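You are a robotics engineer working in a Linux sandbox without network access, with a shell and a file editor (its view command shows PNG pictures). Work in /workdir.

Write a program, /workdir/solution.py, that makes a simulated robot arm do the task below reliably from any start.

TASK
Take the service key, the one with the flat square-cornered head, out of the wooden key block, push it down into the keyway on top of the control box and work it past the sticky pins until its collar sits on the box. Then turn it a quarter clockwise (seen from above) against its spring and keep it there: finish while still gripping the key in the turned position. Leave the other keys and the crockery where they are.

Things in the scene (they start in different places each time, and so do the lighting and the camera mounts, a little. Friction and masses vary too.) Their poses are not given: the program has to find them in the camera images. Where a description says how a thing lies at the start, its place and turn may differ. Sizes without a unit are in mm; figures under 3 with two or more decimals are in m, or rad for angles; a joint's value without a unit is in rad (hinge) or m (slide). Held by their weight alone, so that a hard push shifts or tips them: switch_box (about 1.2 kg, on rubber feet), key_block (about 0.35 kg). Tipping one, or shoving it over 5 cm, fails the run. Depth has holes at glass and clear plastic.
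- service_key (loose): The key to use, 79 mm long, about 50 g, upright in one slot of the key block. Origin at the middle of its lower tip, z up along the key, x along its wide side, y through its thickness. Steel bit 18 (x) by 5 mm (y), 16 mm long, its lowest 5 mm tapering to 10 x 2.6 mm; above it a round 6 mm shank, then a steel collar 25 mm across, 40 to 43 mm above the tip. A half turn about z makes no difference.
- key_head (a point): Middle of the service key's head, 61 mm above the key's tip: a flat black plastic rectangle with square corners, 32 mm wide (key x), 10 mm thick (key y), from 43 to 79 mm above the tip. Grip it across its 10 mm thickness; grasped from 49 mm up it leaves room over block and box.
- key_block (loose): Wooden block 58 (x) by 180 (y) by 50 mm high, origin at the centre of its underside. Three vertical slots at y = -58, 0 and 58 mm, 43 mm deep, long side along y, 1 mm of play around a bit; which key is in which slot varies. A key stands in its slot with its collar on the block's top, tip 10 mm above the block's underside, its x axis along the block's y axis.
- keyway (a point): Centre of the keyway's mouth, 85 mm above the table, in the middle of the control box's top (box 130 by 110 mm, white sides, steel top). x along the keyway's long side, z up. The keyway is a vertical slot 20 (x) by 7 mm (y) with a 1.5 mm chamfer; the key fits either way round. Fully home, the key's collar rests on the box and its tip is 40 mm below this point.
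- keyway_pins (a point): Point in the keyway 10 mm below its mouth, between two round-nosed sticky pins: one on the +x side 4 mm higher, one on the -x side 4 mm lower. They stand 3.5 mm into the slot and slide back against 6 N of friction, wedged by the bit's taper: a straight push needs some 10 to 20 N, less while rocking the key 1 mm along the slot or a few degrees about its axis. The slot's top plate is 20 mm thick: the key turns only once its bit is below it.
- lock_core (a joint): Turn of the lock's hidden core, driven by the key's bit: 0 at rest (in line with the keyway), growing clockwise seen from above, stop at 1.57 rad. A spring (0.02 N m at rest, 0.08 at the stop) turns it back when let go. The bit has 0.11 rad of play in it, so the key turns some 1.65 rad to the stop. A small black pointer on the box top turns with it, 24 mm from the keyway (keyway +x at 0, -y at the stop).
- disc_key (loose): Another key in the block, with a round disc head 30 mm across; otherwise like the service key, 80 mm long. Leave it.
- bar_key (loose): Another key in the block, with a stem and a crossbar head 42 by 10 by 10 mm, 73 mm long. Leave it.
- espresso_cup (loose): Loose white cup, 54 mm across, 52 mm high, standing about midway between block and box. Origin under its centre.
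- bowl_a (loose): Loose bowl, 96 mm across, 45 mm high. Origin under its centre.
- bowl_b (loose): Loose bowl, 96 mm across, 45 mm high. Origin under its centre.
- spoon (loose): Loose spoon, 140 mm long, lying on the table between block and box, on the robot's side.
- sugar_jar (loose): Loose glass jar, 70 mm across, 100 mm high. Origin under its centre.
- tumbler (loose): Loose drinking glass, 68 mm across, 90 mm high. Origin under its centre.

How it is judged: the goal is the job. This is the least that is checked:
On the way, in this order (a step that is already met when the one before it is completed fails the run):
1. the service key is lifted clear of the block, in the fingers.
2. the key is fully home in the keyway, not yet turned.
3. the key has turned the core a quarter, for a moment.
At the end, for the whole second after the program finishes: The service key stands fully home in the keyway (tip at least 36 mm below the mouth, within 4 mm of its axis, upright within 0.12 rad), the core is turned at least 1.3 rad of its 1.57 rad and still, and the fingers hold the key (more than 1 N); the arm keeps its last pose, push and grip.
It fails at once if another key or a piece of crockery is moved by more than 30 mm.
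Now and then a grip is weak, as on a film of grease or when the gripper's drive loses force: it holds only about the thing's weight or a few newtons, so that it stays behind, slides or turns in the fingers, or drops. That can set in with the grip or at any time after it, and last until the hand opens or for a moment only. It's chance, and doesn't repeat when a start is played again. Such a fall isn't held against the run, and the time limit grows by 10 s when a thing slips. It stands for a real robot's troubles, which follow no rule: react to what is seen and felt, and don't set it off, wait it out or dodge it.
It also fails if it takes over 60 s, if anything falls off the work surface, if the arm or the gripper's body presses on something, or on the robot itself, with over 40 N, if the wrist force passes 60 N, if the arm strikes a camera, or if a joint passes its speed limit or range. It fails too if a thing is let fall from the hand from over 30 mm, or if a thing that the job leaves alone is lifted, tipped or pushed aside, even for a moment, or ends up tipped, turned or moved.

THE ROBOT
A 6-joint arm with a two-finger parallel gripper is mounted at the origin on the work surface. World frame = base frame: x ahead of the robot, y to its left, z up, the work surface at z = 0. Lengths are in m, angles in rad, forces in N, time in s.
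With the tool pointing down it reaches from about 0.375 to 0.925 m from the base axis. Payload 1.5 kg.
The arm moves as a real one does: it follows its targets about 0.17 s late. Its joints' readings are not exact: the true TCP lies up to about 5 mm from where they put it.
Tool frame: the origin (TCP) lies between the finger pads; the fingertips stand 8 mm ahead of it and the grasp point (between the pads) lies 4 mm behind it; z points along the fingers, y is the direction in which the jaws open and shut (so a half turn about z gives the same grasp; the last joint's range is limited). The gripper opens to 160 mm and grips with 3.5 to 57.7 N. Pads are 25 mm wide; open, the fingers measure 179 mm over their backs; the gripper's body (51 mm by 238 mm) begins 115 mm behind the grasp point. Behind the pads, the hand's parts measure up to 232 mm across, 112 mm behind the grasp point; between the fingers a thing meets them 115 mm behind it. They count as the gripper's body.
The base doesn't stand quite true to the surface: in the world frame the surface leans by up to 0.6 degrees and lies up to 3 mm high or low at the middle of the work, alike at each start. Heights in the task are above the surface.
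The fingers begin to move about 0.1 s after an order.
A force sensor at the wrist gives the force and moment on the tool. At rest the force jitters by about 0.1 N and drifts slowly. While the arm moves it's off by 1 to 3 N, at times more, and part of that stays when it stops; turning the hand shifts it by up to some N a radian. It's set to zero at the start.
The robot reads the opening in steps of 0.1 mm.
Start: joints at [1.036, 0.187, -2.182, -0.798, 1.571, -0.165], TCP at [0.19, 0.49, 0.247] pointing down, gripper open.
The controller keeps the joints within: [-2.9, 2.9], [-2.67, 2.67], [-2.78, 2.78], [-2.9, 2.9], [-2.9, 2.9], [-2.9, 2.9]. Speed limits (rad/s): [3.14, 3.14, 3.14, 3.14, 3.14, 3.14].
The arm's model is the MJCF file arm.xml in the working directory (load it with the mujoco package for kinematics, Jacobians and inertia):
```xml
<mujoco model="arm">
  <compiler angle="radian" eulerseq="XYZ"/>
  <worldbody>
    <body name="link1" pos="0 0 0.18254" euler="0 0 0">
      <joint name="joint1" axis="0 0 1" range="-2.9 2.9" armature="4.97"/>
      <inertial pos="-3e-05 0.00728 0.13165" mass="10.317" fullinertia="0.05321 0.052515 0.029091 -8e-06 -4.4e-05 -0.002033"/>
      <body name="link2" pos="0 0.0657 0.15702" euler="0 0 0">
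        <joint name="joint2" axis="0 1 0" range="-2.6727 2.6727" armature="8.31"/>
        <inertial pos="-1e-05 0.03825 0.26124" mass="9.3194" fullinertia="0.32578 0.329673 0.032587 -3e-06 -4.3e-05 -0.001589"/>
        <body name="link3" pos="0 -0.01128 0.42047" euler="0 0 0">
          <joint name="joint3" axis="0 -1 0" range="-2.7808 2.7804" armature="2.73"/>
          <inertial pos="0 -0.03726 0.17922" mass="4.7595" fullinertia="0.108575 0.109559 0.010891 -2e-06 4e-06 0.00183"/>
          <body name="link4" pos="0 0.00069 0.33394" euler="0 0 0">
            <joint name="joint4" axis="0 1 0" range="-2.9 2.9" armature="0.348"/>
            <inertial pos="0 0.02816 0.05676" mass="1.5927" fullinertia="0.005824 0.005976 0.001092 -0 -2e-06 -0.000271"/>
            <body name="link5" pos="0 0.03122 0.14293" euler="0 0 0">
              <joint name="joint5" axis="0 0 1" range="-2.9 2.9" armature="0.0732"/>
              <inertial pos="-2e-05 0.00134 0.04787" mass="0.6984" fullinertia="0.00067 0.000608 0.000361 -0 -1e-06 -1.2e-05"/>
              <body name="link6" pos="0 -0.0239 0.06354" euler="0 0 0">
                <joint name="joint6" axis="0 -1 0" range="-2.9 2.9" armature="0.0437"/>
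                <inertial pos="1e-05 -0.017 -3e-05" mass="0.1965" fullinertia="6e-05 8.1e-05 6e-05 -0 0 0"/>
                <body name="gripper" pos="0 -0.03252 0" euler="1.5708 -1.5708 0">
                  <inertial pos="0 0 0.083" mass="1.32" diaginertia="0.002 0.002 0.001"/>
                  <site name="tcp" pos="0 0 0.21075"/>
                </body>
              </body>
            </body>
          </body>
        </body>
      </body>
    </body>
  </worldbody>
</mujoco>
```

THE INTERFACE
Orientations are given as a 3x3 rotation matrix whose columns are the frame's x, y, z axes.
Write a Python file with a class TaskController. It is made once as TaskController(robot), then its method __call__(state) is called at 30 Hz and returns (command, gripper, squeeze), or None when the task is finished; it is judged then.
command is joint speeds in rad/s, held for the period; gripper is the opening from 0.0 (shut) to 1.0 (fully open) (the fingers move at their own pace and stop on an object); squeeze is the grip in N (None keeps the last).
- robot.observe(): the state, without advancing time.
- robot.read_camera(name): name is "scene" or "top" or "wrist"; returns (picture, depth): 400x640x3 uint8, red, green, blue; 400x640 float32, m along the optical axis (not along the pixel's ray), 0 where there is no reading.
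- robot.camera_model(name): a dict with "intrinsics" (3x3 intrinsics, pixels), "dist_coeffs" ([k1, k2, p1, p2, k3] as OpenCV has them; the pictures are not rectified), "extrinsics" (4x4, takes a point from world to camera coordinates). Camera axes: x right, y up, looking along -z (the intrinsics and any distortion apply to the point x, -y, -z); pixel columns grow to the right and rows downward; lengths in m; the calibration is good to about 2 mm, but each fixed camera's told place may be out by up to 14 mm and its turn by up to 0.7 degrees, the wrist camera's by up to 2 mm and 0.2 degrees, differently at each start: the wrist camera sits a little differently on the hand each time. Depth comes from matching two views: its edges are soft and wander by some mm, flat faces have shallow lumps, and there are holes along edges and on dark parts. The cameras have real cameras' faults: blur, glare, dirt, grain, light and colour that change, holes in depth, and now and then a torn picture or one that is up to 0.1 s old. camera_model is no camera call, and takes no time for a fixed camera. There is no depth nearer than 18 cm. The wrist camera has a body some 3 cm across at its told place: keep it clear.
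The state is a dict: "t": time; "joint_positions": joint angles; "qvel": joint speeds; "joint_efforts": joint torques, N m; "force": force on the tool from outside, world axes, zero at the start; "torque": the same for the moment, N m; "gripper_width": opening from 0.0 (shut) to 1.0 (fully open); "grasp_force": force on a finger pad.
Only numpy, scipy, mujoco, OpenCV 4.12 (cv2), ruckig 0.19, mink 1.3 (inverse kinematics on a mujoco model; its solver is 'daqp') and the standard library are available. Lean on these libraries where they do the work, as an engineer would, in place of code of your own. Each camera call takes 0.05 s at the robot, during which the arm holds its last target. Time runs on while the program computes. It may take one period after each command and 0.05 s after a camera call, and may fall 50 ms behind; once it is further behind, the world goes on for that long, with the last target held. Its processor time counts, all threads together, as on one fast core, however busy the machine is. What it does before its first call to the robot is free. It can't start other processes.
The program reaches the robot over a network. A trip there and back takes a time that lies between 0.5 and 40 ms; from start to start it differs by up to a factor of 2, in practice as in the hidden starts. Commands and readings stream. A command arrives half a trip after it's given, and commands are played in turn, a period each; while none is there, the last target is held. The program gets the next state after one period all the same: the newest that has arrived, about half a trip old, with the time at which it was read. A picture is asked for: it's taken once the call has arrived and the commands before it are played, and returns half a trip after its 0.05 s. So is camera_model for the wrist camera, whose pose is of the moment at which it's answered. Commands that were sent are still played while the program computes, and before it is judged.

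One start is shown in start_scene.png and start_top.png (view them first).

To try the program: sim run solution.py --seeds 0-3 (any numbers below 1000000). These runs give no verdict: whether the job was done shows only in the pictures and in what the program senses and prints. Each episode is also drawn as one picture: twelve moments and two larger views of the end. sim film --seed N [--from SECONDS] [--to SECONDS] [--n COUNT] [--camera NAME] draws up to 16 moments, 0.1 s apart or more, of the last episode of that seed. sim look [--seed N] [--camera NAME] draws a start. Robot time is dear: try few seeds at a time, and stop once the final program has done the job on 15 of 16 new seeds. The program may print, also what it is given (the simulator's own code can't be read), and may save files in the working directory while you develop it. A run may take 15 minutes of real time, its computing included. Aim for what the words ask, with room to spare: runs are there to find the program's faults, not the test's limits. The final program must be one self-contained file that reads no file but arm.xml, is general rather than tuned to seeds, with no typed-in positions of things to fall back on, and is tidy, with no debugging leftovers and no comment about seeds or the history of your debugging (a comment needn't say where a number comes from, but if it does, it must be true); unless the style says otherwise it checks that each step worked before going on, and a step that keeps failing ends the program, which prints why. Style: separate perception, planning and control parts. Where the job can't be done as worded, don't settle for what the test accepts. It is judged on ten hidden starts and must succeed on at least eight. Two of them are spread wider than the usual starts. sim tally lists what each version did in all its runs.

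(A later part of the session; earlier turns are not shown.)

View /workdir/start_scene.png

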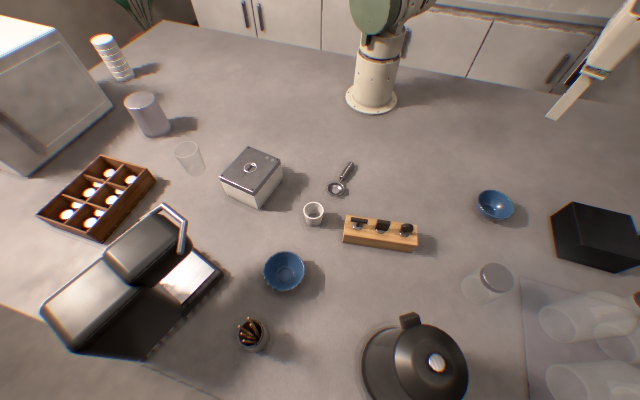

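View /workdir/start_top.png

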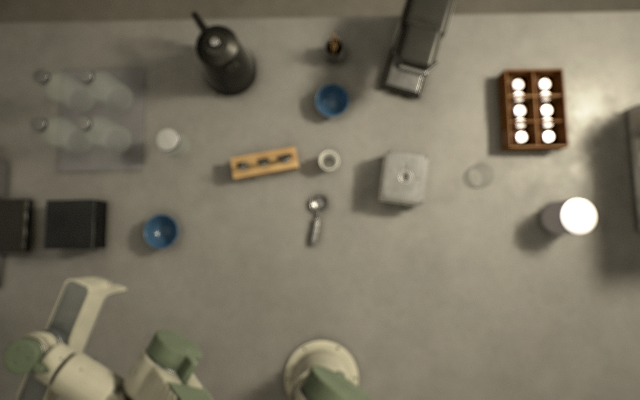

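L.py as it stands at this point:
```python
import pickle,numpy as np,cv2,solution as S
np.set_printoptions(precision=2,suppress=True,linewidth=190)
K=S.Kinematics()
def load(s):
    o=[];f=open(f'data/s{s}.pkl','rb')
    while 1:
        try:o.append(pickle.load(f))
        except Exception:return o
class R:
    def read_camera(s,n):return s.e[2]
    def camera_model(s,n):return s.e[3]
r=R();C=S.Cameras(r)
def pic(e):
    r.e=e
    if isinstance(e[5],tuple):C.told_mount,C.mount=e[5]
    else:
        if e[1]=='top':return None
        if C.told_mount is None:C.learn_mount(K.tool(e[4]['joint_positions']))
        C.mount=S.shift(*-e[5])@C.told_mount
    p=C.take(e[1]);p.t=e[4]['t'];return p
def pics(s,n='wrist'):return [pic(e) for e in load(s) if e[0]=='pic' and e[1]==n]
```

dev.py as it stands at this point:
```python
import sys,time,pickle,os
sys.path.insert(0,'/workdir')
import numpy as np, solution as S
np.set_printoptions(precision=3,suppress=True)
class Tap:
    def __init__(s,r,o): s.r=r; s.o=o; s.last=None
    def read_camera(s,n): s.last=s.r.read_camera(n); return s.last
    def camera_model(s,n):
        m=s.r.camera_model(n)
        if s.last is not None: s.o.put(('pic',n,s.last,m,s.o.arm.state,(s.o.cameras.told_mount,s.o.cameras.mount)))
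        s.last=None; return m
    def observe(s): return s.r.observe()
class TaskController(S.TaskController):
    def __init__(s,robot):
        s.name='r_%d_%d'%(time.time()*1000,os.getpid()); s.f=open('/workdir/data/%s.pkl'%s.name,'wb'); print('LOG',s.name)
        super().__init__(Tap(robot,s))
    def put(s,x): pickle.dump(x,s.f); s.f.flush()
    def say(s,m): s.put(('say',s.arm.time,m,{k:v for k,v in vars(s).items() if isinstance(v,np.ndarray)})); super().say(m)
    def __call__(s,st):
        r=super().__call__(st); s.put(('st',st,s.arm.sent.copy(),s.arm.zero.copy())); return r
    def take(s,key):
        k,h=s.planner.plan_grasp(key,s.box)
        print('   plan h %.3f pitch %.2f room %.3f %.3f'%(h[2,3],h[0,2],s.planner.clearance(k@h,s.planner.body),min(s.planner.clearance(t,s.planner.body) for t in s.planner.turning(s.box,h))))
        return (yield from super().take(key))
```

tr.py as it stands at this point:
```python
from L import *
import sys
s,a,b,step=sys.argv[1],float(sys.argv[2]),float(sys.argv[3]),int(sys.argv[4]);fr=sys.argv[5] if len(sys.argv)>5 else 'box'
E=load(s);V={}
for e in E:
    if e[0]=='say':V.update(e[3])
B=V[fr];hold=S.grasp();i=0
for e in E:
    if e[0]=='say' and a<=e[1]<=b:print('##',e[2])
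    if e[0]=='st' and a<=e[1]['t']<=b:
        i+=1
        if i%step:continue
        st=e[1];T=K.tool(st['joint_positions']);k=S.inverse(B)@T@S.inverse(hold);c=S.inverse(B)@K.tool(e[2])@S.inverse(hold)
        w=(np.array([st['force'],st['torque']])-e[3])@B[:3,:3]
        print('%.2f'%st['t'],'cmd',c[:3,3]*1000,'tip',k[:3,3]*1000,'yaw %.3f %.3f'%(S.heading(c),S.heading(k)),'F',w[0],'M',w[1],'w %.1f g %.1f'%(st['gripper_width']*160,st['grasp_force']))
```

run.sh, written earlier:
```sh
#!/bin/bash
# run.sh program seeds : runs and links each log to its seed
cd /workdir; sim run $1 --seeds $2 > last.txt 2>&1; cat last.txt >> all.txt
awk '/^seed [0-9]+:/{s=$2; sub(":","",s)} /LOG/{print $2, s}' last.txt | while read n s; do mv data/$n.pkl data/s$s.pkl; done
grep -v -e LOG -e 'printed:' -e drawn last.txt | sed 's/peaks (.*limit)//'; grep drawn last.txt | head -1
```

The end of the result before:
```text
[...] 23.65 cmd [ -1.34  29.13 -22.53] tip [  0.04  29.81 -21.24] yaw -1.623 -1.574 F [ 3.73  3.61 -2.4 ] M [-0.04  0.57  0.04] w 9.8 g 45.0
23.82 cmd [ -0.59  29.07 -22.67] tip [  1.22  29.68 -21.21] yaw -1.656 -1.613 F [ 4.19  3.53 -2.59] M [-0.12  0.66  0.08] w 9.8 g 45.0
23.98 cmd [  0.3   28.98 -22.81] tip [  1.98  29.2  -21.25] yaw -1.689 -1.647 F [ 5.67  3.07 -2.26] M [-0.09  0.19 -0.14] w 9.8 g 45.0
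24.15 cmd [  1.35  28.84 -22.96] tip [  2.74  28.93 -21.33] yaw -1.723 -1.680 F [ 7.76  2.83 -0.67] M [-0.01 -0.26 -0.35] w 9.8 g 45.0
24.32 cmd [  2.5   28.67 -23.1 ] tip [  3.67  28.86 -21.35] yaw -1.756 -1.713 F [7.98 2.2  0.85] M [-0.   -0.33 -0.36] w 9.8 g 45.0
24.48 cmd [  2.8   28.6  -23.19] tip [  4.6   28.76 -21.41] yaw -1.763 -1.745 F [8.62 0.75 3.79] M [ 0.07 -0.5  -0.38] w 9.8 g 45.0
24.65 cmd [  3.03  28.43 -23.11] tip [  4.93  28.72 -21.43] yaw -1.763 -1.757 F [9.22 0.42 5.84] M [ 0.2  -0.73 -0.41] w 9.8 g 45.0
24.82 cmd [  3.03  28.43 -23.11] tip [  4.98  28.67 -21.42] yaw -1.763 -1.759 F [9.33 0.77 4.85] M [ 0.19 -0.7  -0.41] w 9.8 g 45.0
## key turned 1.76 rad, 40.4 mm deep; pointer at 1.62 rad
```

```bash
cd /workdir; cat > a11.py <<'E'
from L import *
import sys
for s in sys.argv[1:]:
    E=load(s);V={}
    for e in E:
        if e[0]=='say':V.update(e[3])
    B=V['box'];P=pics(s);o=[]
    for p in P[-2:]:
        try:b=S.inverse(B)@S.fit_top_face(p,B,S.BOX_SIZE,.085);o+=[b[:3,3]*1000,round(S.heading(b),3)]
        except Exception as e:o+=[e]
    A=S.Arm(K);M=[]
    for e in E:
        if e[0]=='st':
            A.state=e[1];A.tool=K.tool(e[1]['joint_positions']);A.wrenches.append(np.array([e[1]['force'],e[1]['torque']]));A.zero=e[3]
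            M.append((-S.heading(S.inverse(B)@A.tool@S.inverse(V['hold'])),A.contact(B)[1]))
    M=np.array(M[-120:]);print(s,*o,np.array([M[abs(M[:,0]-a)<.02,1].mean() for a in(1.52,1.56,1.6,1.64,1.68,1.72,1.76)]))
E
python a11.py 4 5 7 8 9 10 11 12 13 14 15
cat > fault.py <<'E'
import sys; sys.path.insert(0,'/workdir')
import dev, numpy as np, json
S=dev.S
class TaskController(dev.TaskController):
    """fault.json: list of [after-message, delay, duration, kind]; one is picked per run by the box's place."""
    def __init__(s,robot):
        s.faults=json.load(open('/workdir/fault.json')); s.t0=None; s.fault=None; s.done=False; super().__init__(robot)
    def say(s,m):
        super().say(m)
        if s.fault is None and s.box is not None:
            s.fault=s.faults[int(abs(s.box[1,3])*50)%len(s.faults)]; print('   FAULT',s.fault)
        if s.fault and s.t0 is None and m.startswith(s.fault[0]): s.t0=s.arm.time+s.fault[1]
    def __call__(s,st):
        r=super().__call__(st)
        if r is None or s.t0 is None or s.done or st['t']<s.t0: return r
        v,g,f=r; kind=s.fault[3]
        if st['t']>s.t0+s.fault[2] or (g>0 and st['grasp_force']>0 and st['t']>s.t0+.5): s.done=True; return r
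        if kind=='weak': return v,g,3.5
        return v,max(g,kind/160),f
E
echo '[["key taken",0.5,0.25,13],["key taken",0.9,0.25,13]]' > fault.json; ./run.sh fault.py 16-19
```

```text
4 the outline does not match the outline does not match [-0.29 -0.28 -0.28 -0.26 -0.21 -0.19 -0.06]
5 [-0.95 -0.05 -0.79] 0.001 [-1.04 -0.06 -0.78] 0.003 [-0.05 -0.03 -0.04 -0.05 -0.04 -0.02  0.11]
7 [-0.7  -0.41 -0.5 ] -0.004 [-0.8  -0.45 -0.49] -0.006 [0.05 0.06 0.06 0.06 0.06 0.08 0.18]
8 [-1.59 -0.62 -0.4 ] -0.001 [-1.46 -0.37 -0.39] 0.001 [0.17 0.17 0.18 0.18 0.2  0.22 0.36]
9 [-1.13  2.48 -0.95] -0.006 [-1.19  2.74 -0.94] -0.007 [-0.23 -0.24 -0.24 -0.23 -0.23 -0.22 -0.11]
10 [-1.84 -1.1  -0.22] -0.005 [-1.79 -0.96 -0.22] -0.005 [-0.02 -0.02 -0.02 -0.02 -0.03 -0.03  0.09]
11 [-1.35 -1.3  -0.41] -0.007 [-1.39 -1.44 -0.4 ] -0.007 [0.06 0.07 0.07 0.06 0.07 0.07 0.19]
12 [-1.18 -0.18 -0.17] 0.007 [-1.28 -0.13 -0.18] 0.005 [0.16 0.15 0.15 0.17 0.17 0.21 0.34]
13 [-0.02 -0.21 -0.59] -0.004 [ 0.09 -0.23 -0.58] -0.006 [0.02 0.01 0.02 0.01 0.02 0.03 0.15]
14 [-0.65 -0.3  -0.44] -0.001 [-0.69 -0.36 -0.45] -0.002 [0.12 0.12 0.11 0.12 0.12 0.14 0.26]
15 [ 0.28 -1.04 -0.62] 0.0 [ 0.29 -0.96 -0.61] 0.003 [0.11 0.11 0.11 0.11 0.12 0.14 0.26]
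seed 16: ran (16.79 s, 0.47 s of it while the program computed)
  : {'wrist_N': 3.22, 'joint_speed': 0.69}
      4.4 s  control box at [ 0.608 -0.255], heading -0.10
       FAULT ['key taken', 0.5, 0.25, 13]
      8.7 s  service key in slot 1, fitting 2.9 times as well as elsewhere
      8.7 s  key block at [0.567 0.246], heading 0.21
       plan h 0.056 pitch 0.00 room 0.097 0.032
     13.6 s  key taken
     14.8 s  the key has left the fingers
     15.3 s  giving up: dropped
seed 17: ran (15.72 s, 0.69 s of it while the program computed)
  : {'wrist_N': 2.67, 'joint_speed': 0.69}
      4.0 s  control box at [0.596 0.048], heading -0.10
       FAULT ['key taken', 0.5, 0.25, 13]
      7.5 s  service key in slot 1, fitting 3.3 times as well as elsewhere
      7.5 s  key block at [ 0.602 -0.228], heading 0.06
       plan h 0.056 pitch 0.00 room 0.050 0.100
     12.5 s  key taken
     13.7 s  the key has left the fingers
     14.2 s  giving up: dropped
seed 18: ran (15.74 s, 0.51 s of it while the program computed)
  : {'wrist_N': 2.66, 'joint_speed': 0.69}
      4.0 s  control box at [ 0.716 -0.074], heading -0.30
       FAULT ['key taken', 0.9, 0.25, 13]
      7.6 s  service key in slot 2, fitting 5.2 times as well as elsewhere
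      7.6 s  key block at [0.505 0.165], heading 0.04
       plan h 0.056 pitch 0.00 room 0.097 0.033
     12.1 s  key taken
     13.8 s  the key has left the fingers
     14.3 s  giving up: dropped
seed 19: ran (19.41 s, 0.74 s of it while the program computed)
  : {'wrist_N': 3.72, 'joint_speed': 0.68}
      4.4 s  control box at [ 0.533 -0.25 ], heading -0.32
       FAULT ['key taken', 0.5, 0.25, 13]
      8.4 s  service key in slot 3, fitting 3.7 times as well as elsewhere
      8.4 s  key block at [0.597 0.202], heading 0.02
       plan h 0.056 pitch 0.00 room 0.072 0.095
     12.4 s  the key does not follow the hand: gripping it again
     16.2 s  key taken
     17.4 s  the key has left the fingers
     17.9 s  giving up: dropped
4 run
seed 16 drawn, picture: /workdir/pics/film_31_16.png
```

```bash
cd /workdir; cat > a12.py <<'E'
from L import *
import sys
rows=[]
for s in sys.argv[1:]:
    rows.append(np.hstack([pics(s,c)[-1].colour[...,::-1] for c in('top','scene','wrist')]))
cv2.imwrite('pics/d.png',np.vstack(rows))
E
python a12.py 16 17 18 19; python tr.py 19 10.9 13 2 block | cut -c1-200
```

View /workdir/pics/d.png

```text
10.94 cmd [ -0.37  57.88 -40.7 ] tip [  0.59  58.15 -39.39] yaw 1.571 1.571 F [-0.44  0.24 -0.25] M [-0.03  0.02 -0.  ] w 36.0 g 0.0
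11.01 cmd [ -0.37  57.88 -40.7 ] tip [  0.47  58.15 -39.7 ] yaw 1.571 1.571 F [-0.78 -0.05 -0.03] M [-0.03 -0.02 -0.03] w 36.0 g 0.0
11.07 cmd [ -0.37  57.88 -40.7 ] tip [  0.04  57.99 -40.28] yaw 1.571 1.571 F [-0.35 -0.   -0.01] M [-0.03  0.   -0.01] w 36.0 g 0.0
11.14 cmd [ -0.37  57.88 -40.7 ] tip [ -0.28  57.95 -40.64] yaw 1.571 1.571 F [-0.58  0.1  -0.27] M [-0.02  0.   -0.02] w 36.0 g 0.0
11.21 cmd [ -0.37  57.88 -40.7 ] tip [ -0.26  57.92 -40.7 ] yaw 1.571 1.571 F [0.11 0.18 0.04] M [-0.01 -0.01  0.01] w 36.0 g 0.0
11.28 cmd [ -0.37  57.88 -40.7 ] tip [ -0.23  57.93 -40.71] yaw 1.571 1.571 F [-0.06 -0.07 -0.05] M [ 0.   -0.01  0.01] w 36.0 g 0.0
11.34 cmd [ -0.37  57.88 -40.7 ] tip [ -0.23  57.95 -40.69] yaw 1.571 1.571 F [ 0.02 -0.11 -0.  ] M [0.01 0.   0.01] w 34.5 g 0.0
11.41 cmd [ -0.37  57.88 -40.7 ] tip [ -0.24  57.94 -40.73] yaw 1.571 1.571 F [0.17 0.18 0.  ] M [-0.01  0.01  0.01] w 25.0 g 0.0
11.47 cmd [ -0.37  57.88 -40.7 ] tip [ -0.22  57.96 -40.72] yaw 1.571 1.571 F [-0.15 -0.19  0.07] M [-0.01  0.01  0.01] w 12.4 g 0.0
11.54 cmd [ -0.37  57.88 -40.7 ] tip [ -0.23  57.93 -40.74] yaw 1.571 1.571 F [-0.01 -0.1   0.18] M [ 0.02  0.01 -0.01] w 9.8 g 45.0
11.61 cmd [ -0.37  57.88 -40.67] tip [ -0.24  57.92 -40.74] yaw 1.571 1.571 F [-0.13  0.07  0.02] M [-0.01  0.03  0.02] w 9.8 g 45.0
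11.68 cmd [ -0.35  57.88 -40.  ] tip [ -0.23  57.95 -40.72] yaw 1.571 1.571 F [-0.    0.05 -0.02] M [-0.01  0.01  0.  ] w 9.8 g 45.0
11.74 cmd [ -0.31  57.9  -37.53] tip [ -0.23  57.94 -40.74] yaw 1.571 1.571 F [-0.12  0.03  0.22] M [ 0.01  0.01 -0.01] w 9.9 g 6.0
11.81 cmd [ -0.23  57.92 -33.33] tip [ -0.27  57.95 -40.75] yaw 1.571 1.571 F [ 0.17  0.18 -0.34] M [ 0.02 -0.04  0.  ] w 9.9 g 2.3
11.88 cmd [ -0.14  57.95 -28.61] tip [ -1.01  57.66 -40.38] yaw 1.571 1.571 F [-0.12 -0.54 -1.12] M [ 0.   -0.01 -0.  ] w 9.9 g 2.1
11.94 cmd [ -0.05  57.98 -24.62] tip [ -1.44  57.54 -38.01] yaw 1.571 1.571 F [-0.36 -0.27 -0.97] M [-0.01 -0.03 -0.01] w 9.9 g 2.1
12.01 cmd [ -0.01  58.   -22.49] tip [ -1.    57.72 -33.6 ] yaw 1.571 1.571 F [-0.41 -0.17 -1.03] M [0.01 0.02 0.01] w 9.9 g 2.1
12.07 cmd [ -0.    58.   -22.01] tip [ -0.49  57.89 -28.78] yaw 1.571 1.571 F [-0.45  0.48 -0.37] M [0.01 0.   0.02] w 9.9 g 2.1
12.14 cmd [ -0.  58. -22.] tip [  0.08  58.1  -24.87] yaw 1.571 1.571 F [0.23 0.27 0.48] M [0.02 0.01 0.02] w 9.9 g 2.1
12.21 cmd [ -0.  58. -22.] tip [  0.4   58.16 -22.7 ] yaw 1.571 1.571 F [-0.36 -0.46  0.2 ] M [0.01 0.1  0.02] w 9.9 g 2.1
12.28 cmd [ -0.  58. -22.] tip [  0.15  58.09 -22.25] yaw 1.571 1.571 F [ 0.11 -0.07 -0.29] M [ 0.02 -0.02 -0.  ] w 9.9 g 2.1
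12.34 cmd [ -0.  58. -22.] tip [  0.    57.98 -22.31] yaw 1.571 1.571 F [ 0.1  -0.09 -0.16] M [ 0.02 -0.03  0.02] w 9.9 g 2.1
## the key does not follow the hand: gripping it again
12.41 cmd [ -0.    58.   -22.03] tip [ -0.15  57.95 -22.41] yaw 1.571 1.571 F [ 0.23  0.23 -0.2 ] M [ 0.   -0.02  0.01] w 9.9 g 2.1
12.47 cmd [ -0.   58.  -22.7] tip [ -0.18  57.95 -22.43] yaw 1.571 1.571 F [ 0.17  0.02 -0.18] M [ 0.02 -0.04  0.01] w 9.9 g 2.1
12.54 cmd [ -0.    58.   -25.11] tip [ -0.16  57.94 -22.42] yaw 1.571 1.571 F [ 0.31 -0.08 -0.05] M [-0.    0.02  0.  ] w 9.9 g 2.1
12.61 cmd [ -0.    58.   -28.92] tip [ -0.16  57.94 -22.46] yaw 1.571 1.571 F [-0.12 -0.24  0.09] M [-0.    0.05  0.01] w 9.9 g 2.1
12.68 cmd [ -0.    58.   -32.91] tip [  0.31  58.19 -22.98] yaw 1.571 1.571 F [-0.03 -0.31  0.7 ] M [0.01 0.08 0.  ] w 9.9 g 2.1
12.74 cmd [ -0.    58.   -35.83] tip [  0.44  58.26 -25.42] yaw 1.571 1.571 F [-0.88 -0.23  0.52] M [0.01 0.18 0.01] w 10.1 g 2.1
12.81 cmd [ -0.   58.  -36.9] tip [  0.21  58.06 -29.28] yaw 1.571 1.571 F [ 0.59  0.18 -0.22] M [0.   0.03 0.  ] w 9.9 g 2.1
12.88 cmd [ -0.  58. -37.] tip [  0.    57.91 -33.1 ] yaw 1.571 1.571 F [ 0.42 -0.7  -0.29] M [ 0.01 -0.05  0.01] w 9.9 g 2.1
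12.94 cmd [ -0.  58. -37.] tip [ -0.5   57.83 -35.96] yaw 1.571 1.571 F [ 0.42  0.26 -0.56] M [ 0.01 -0.03  0.01] w 9.9 g 2.1
```

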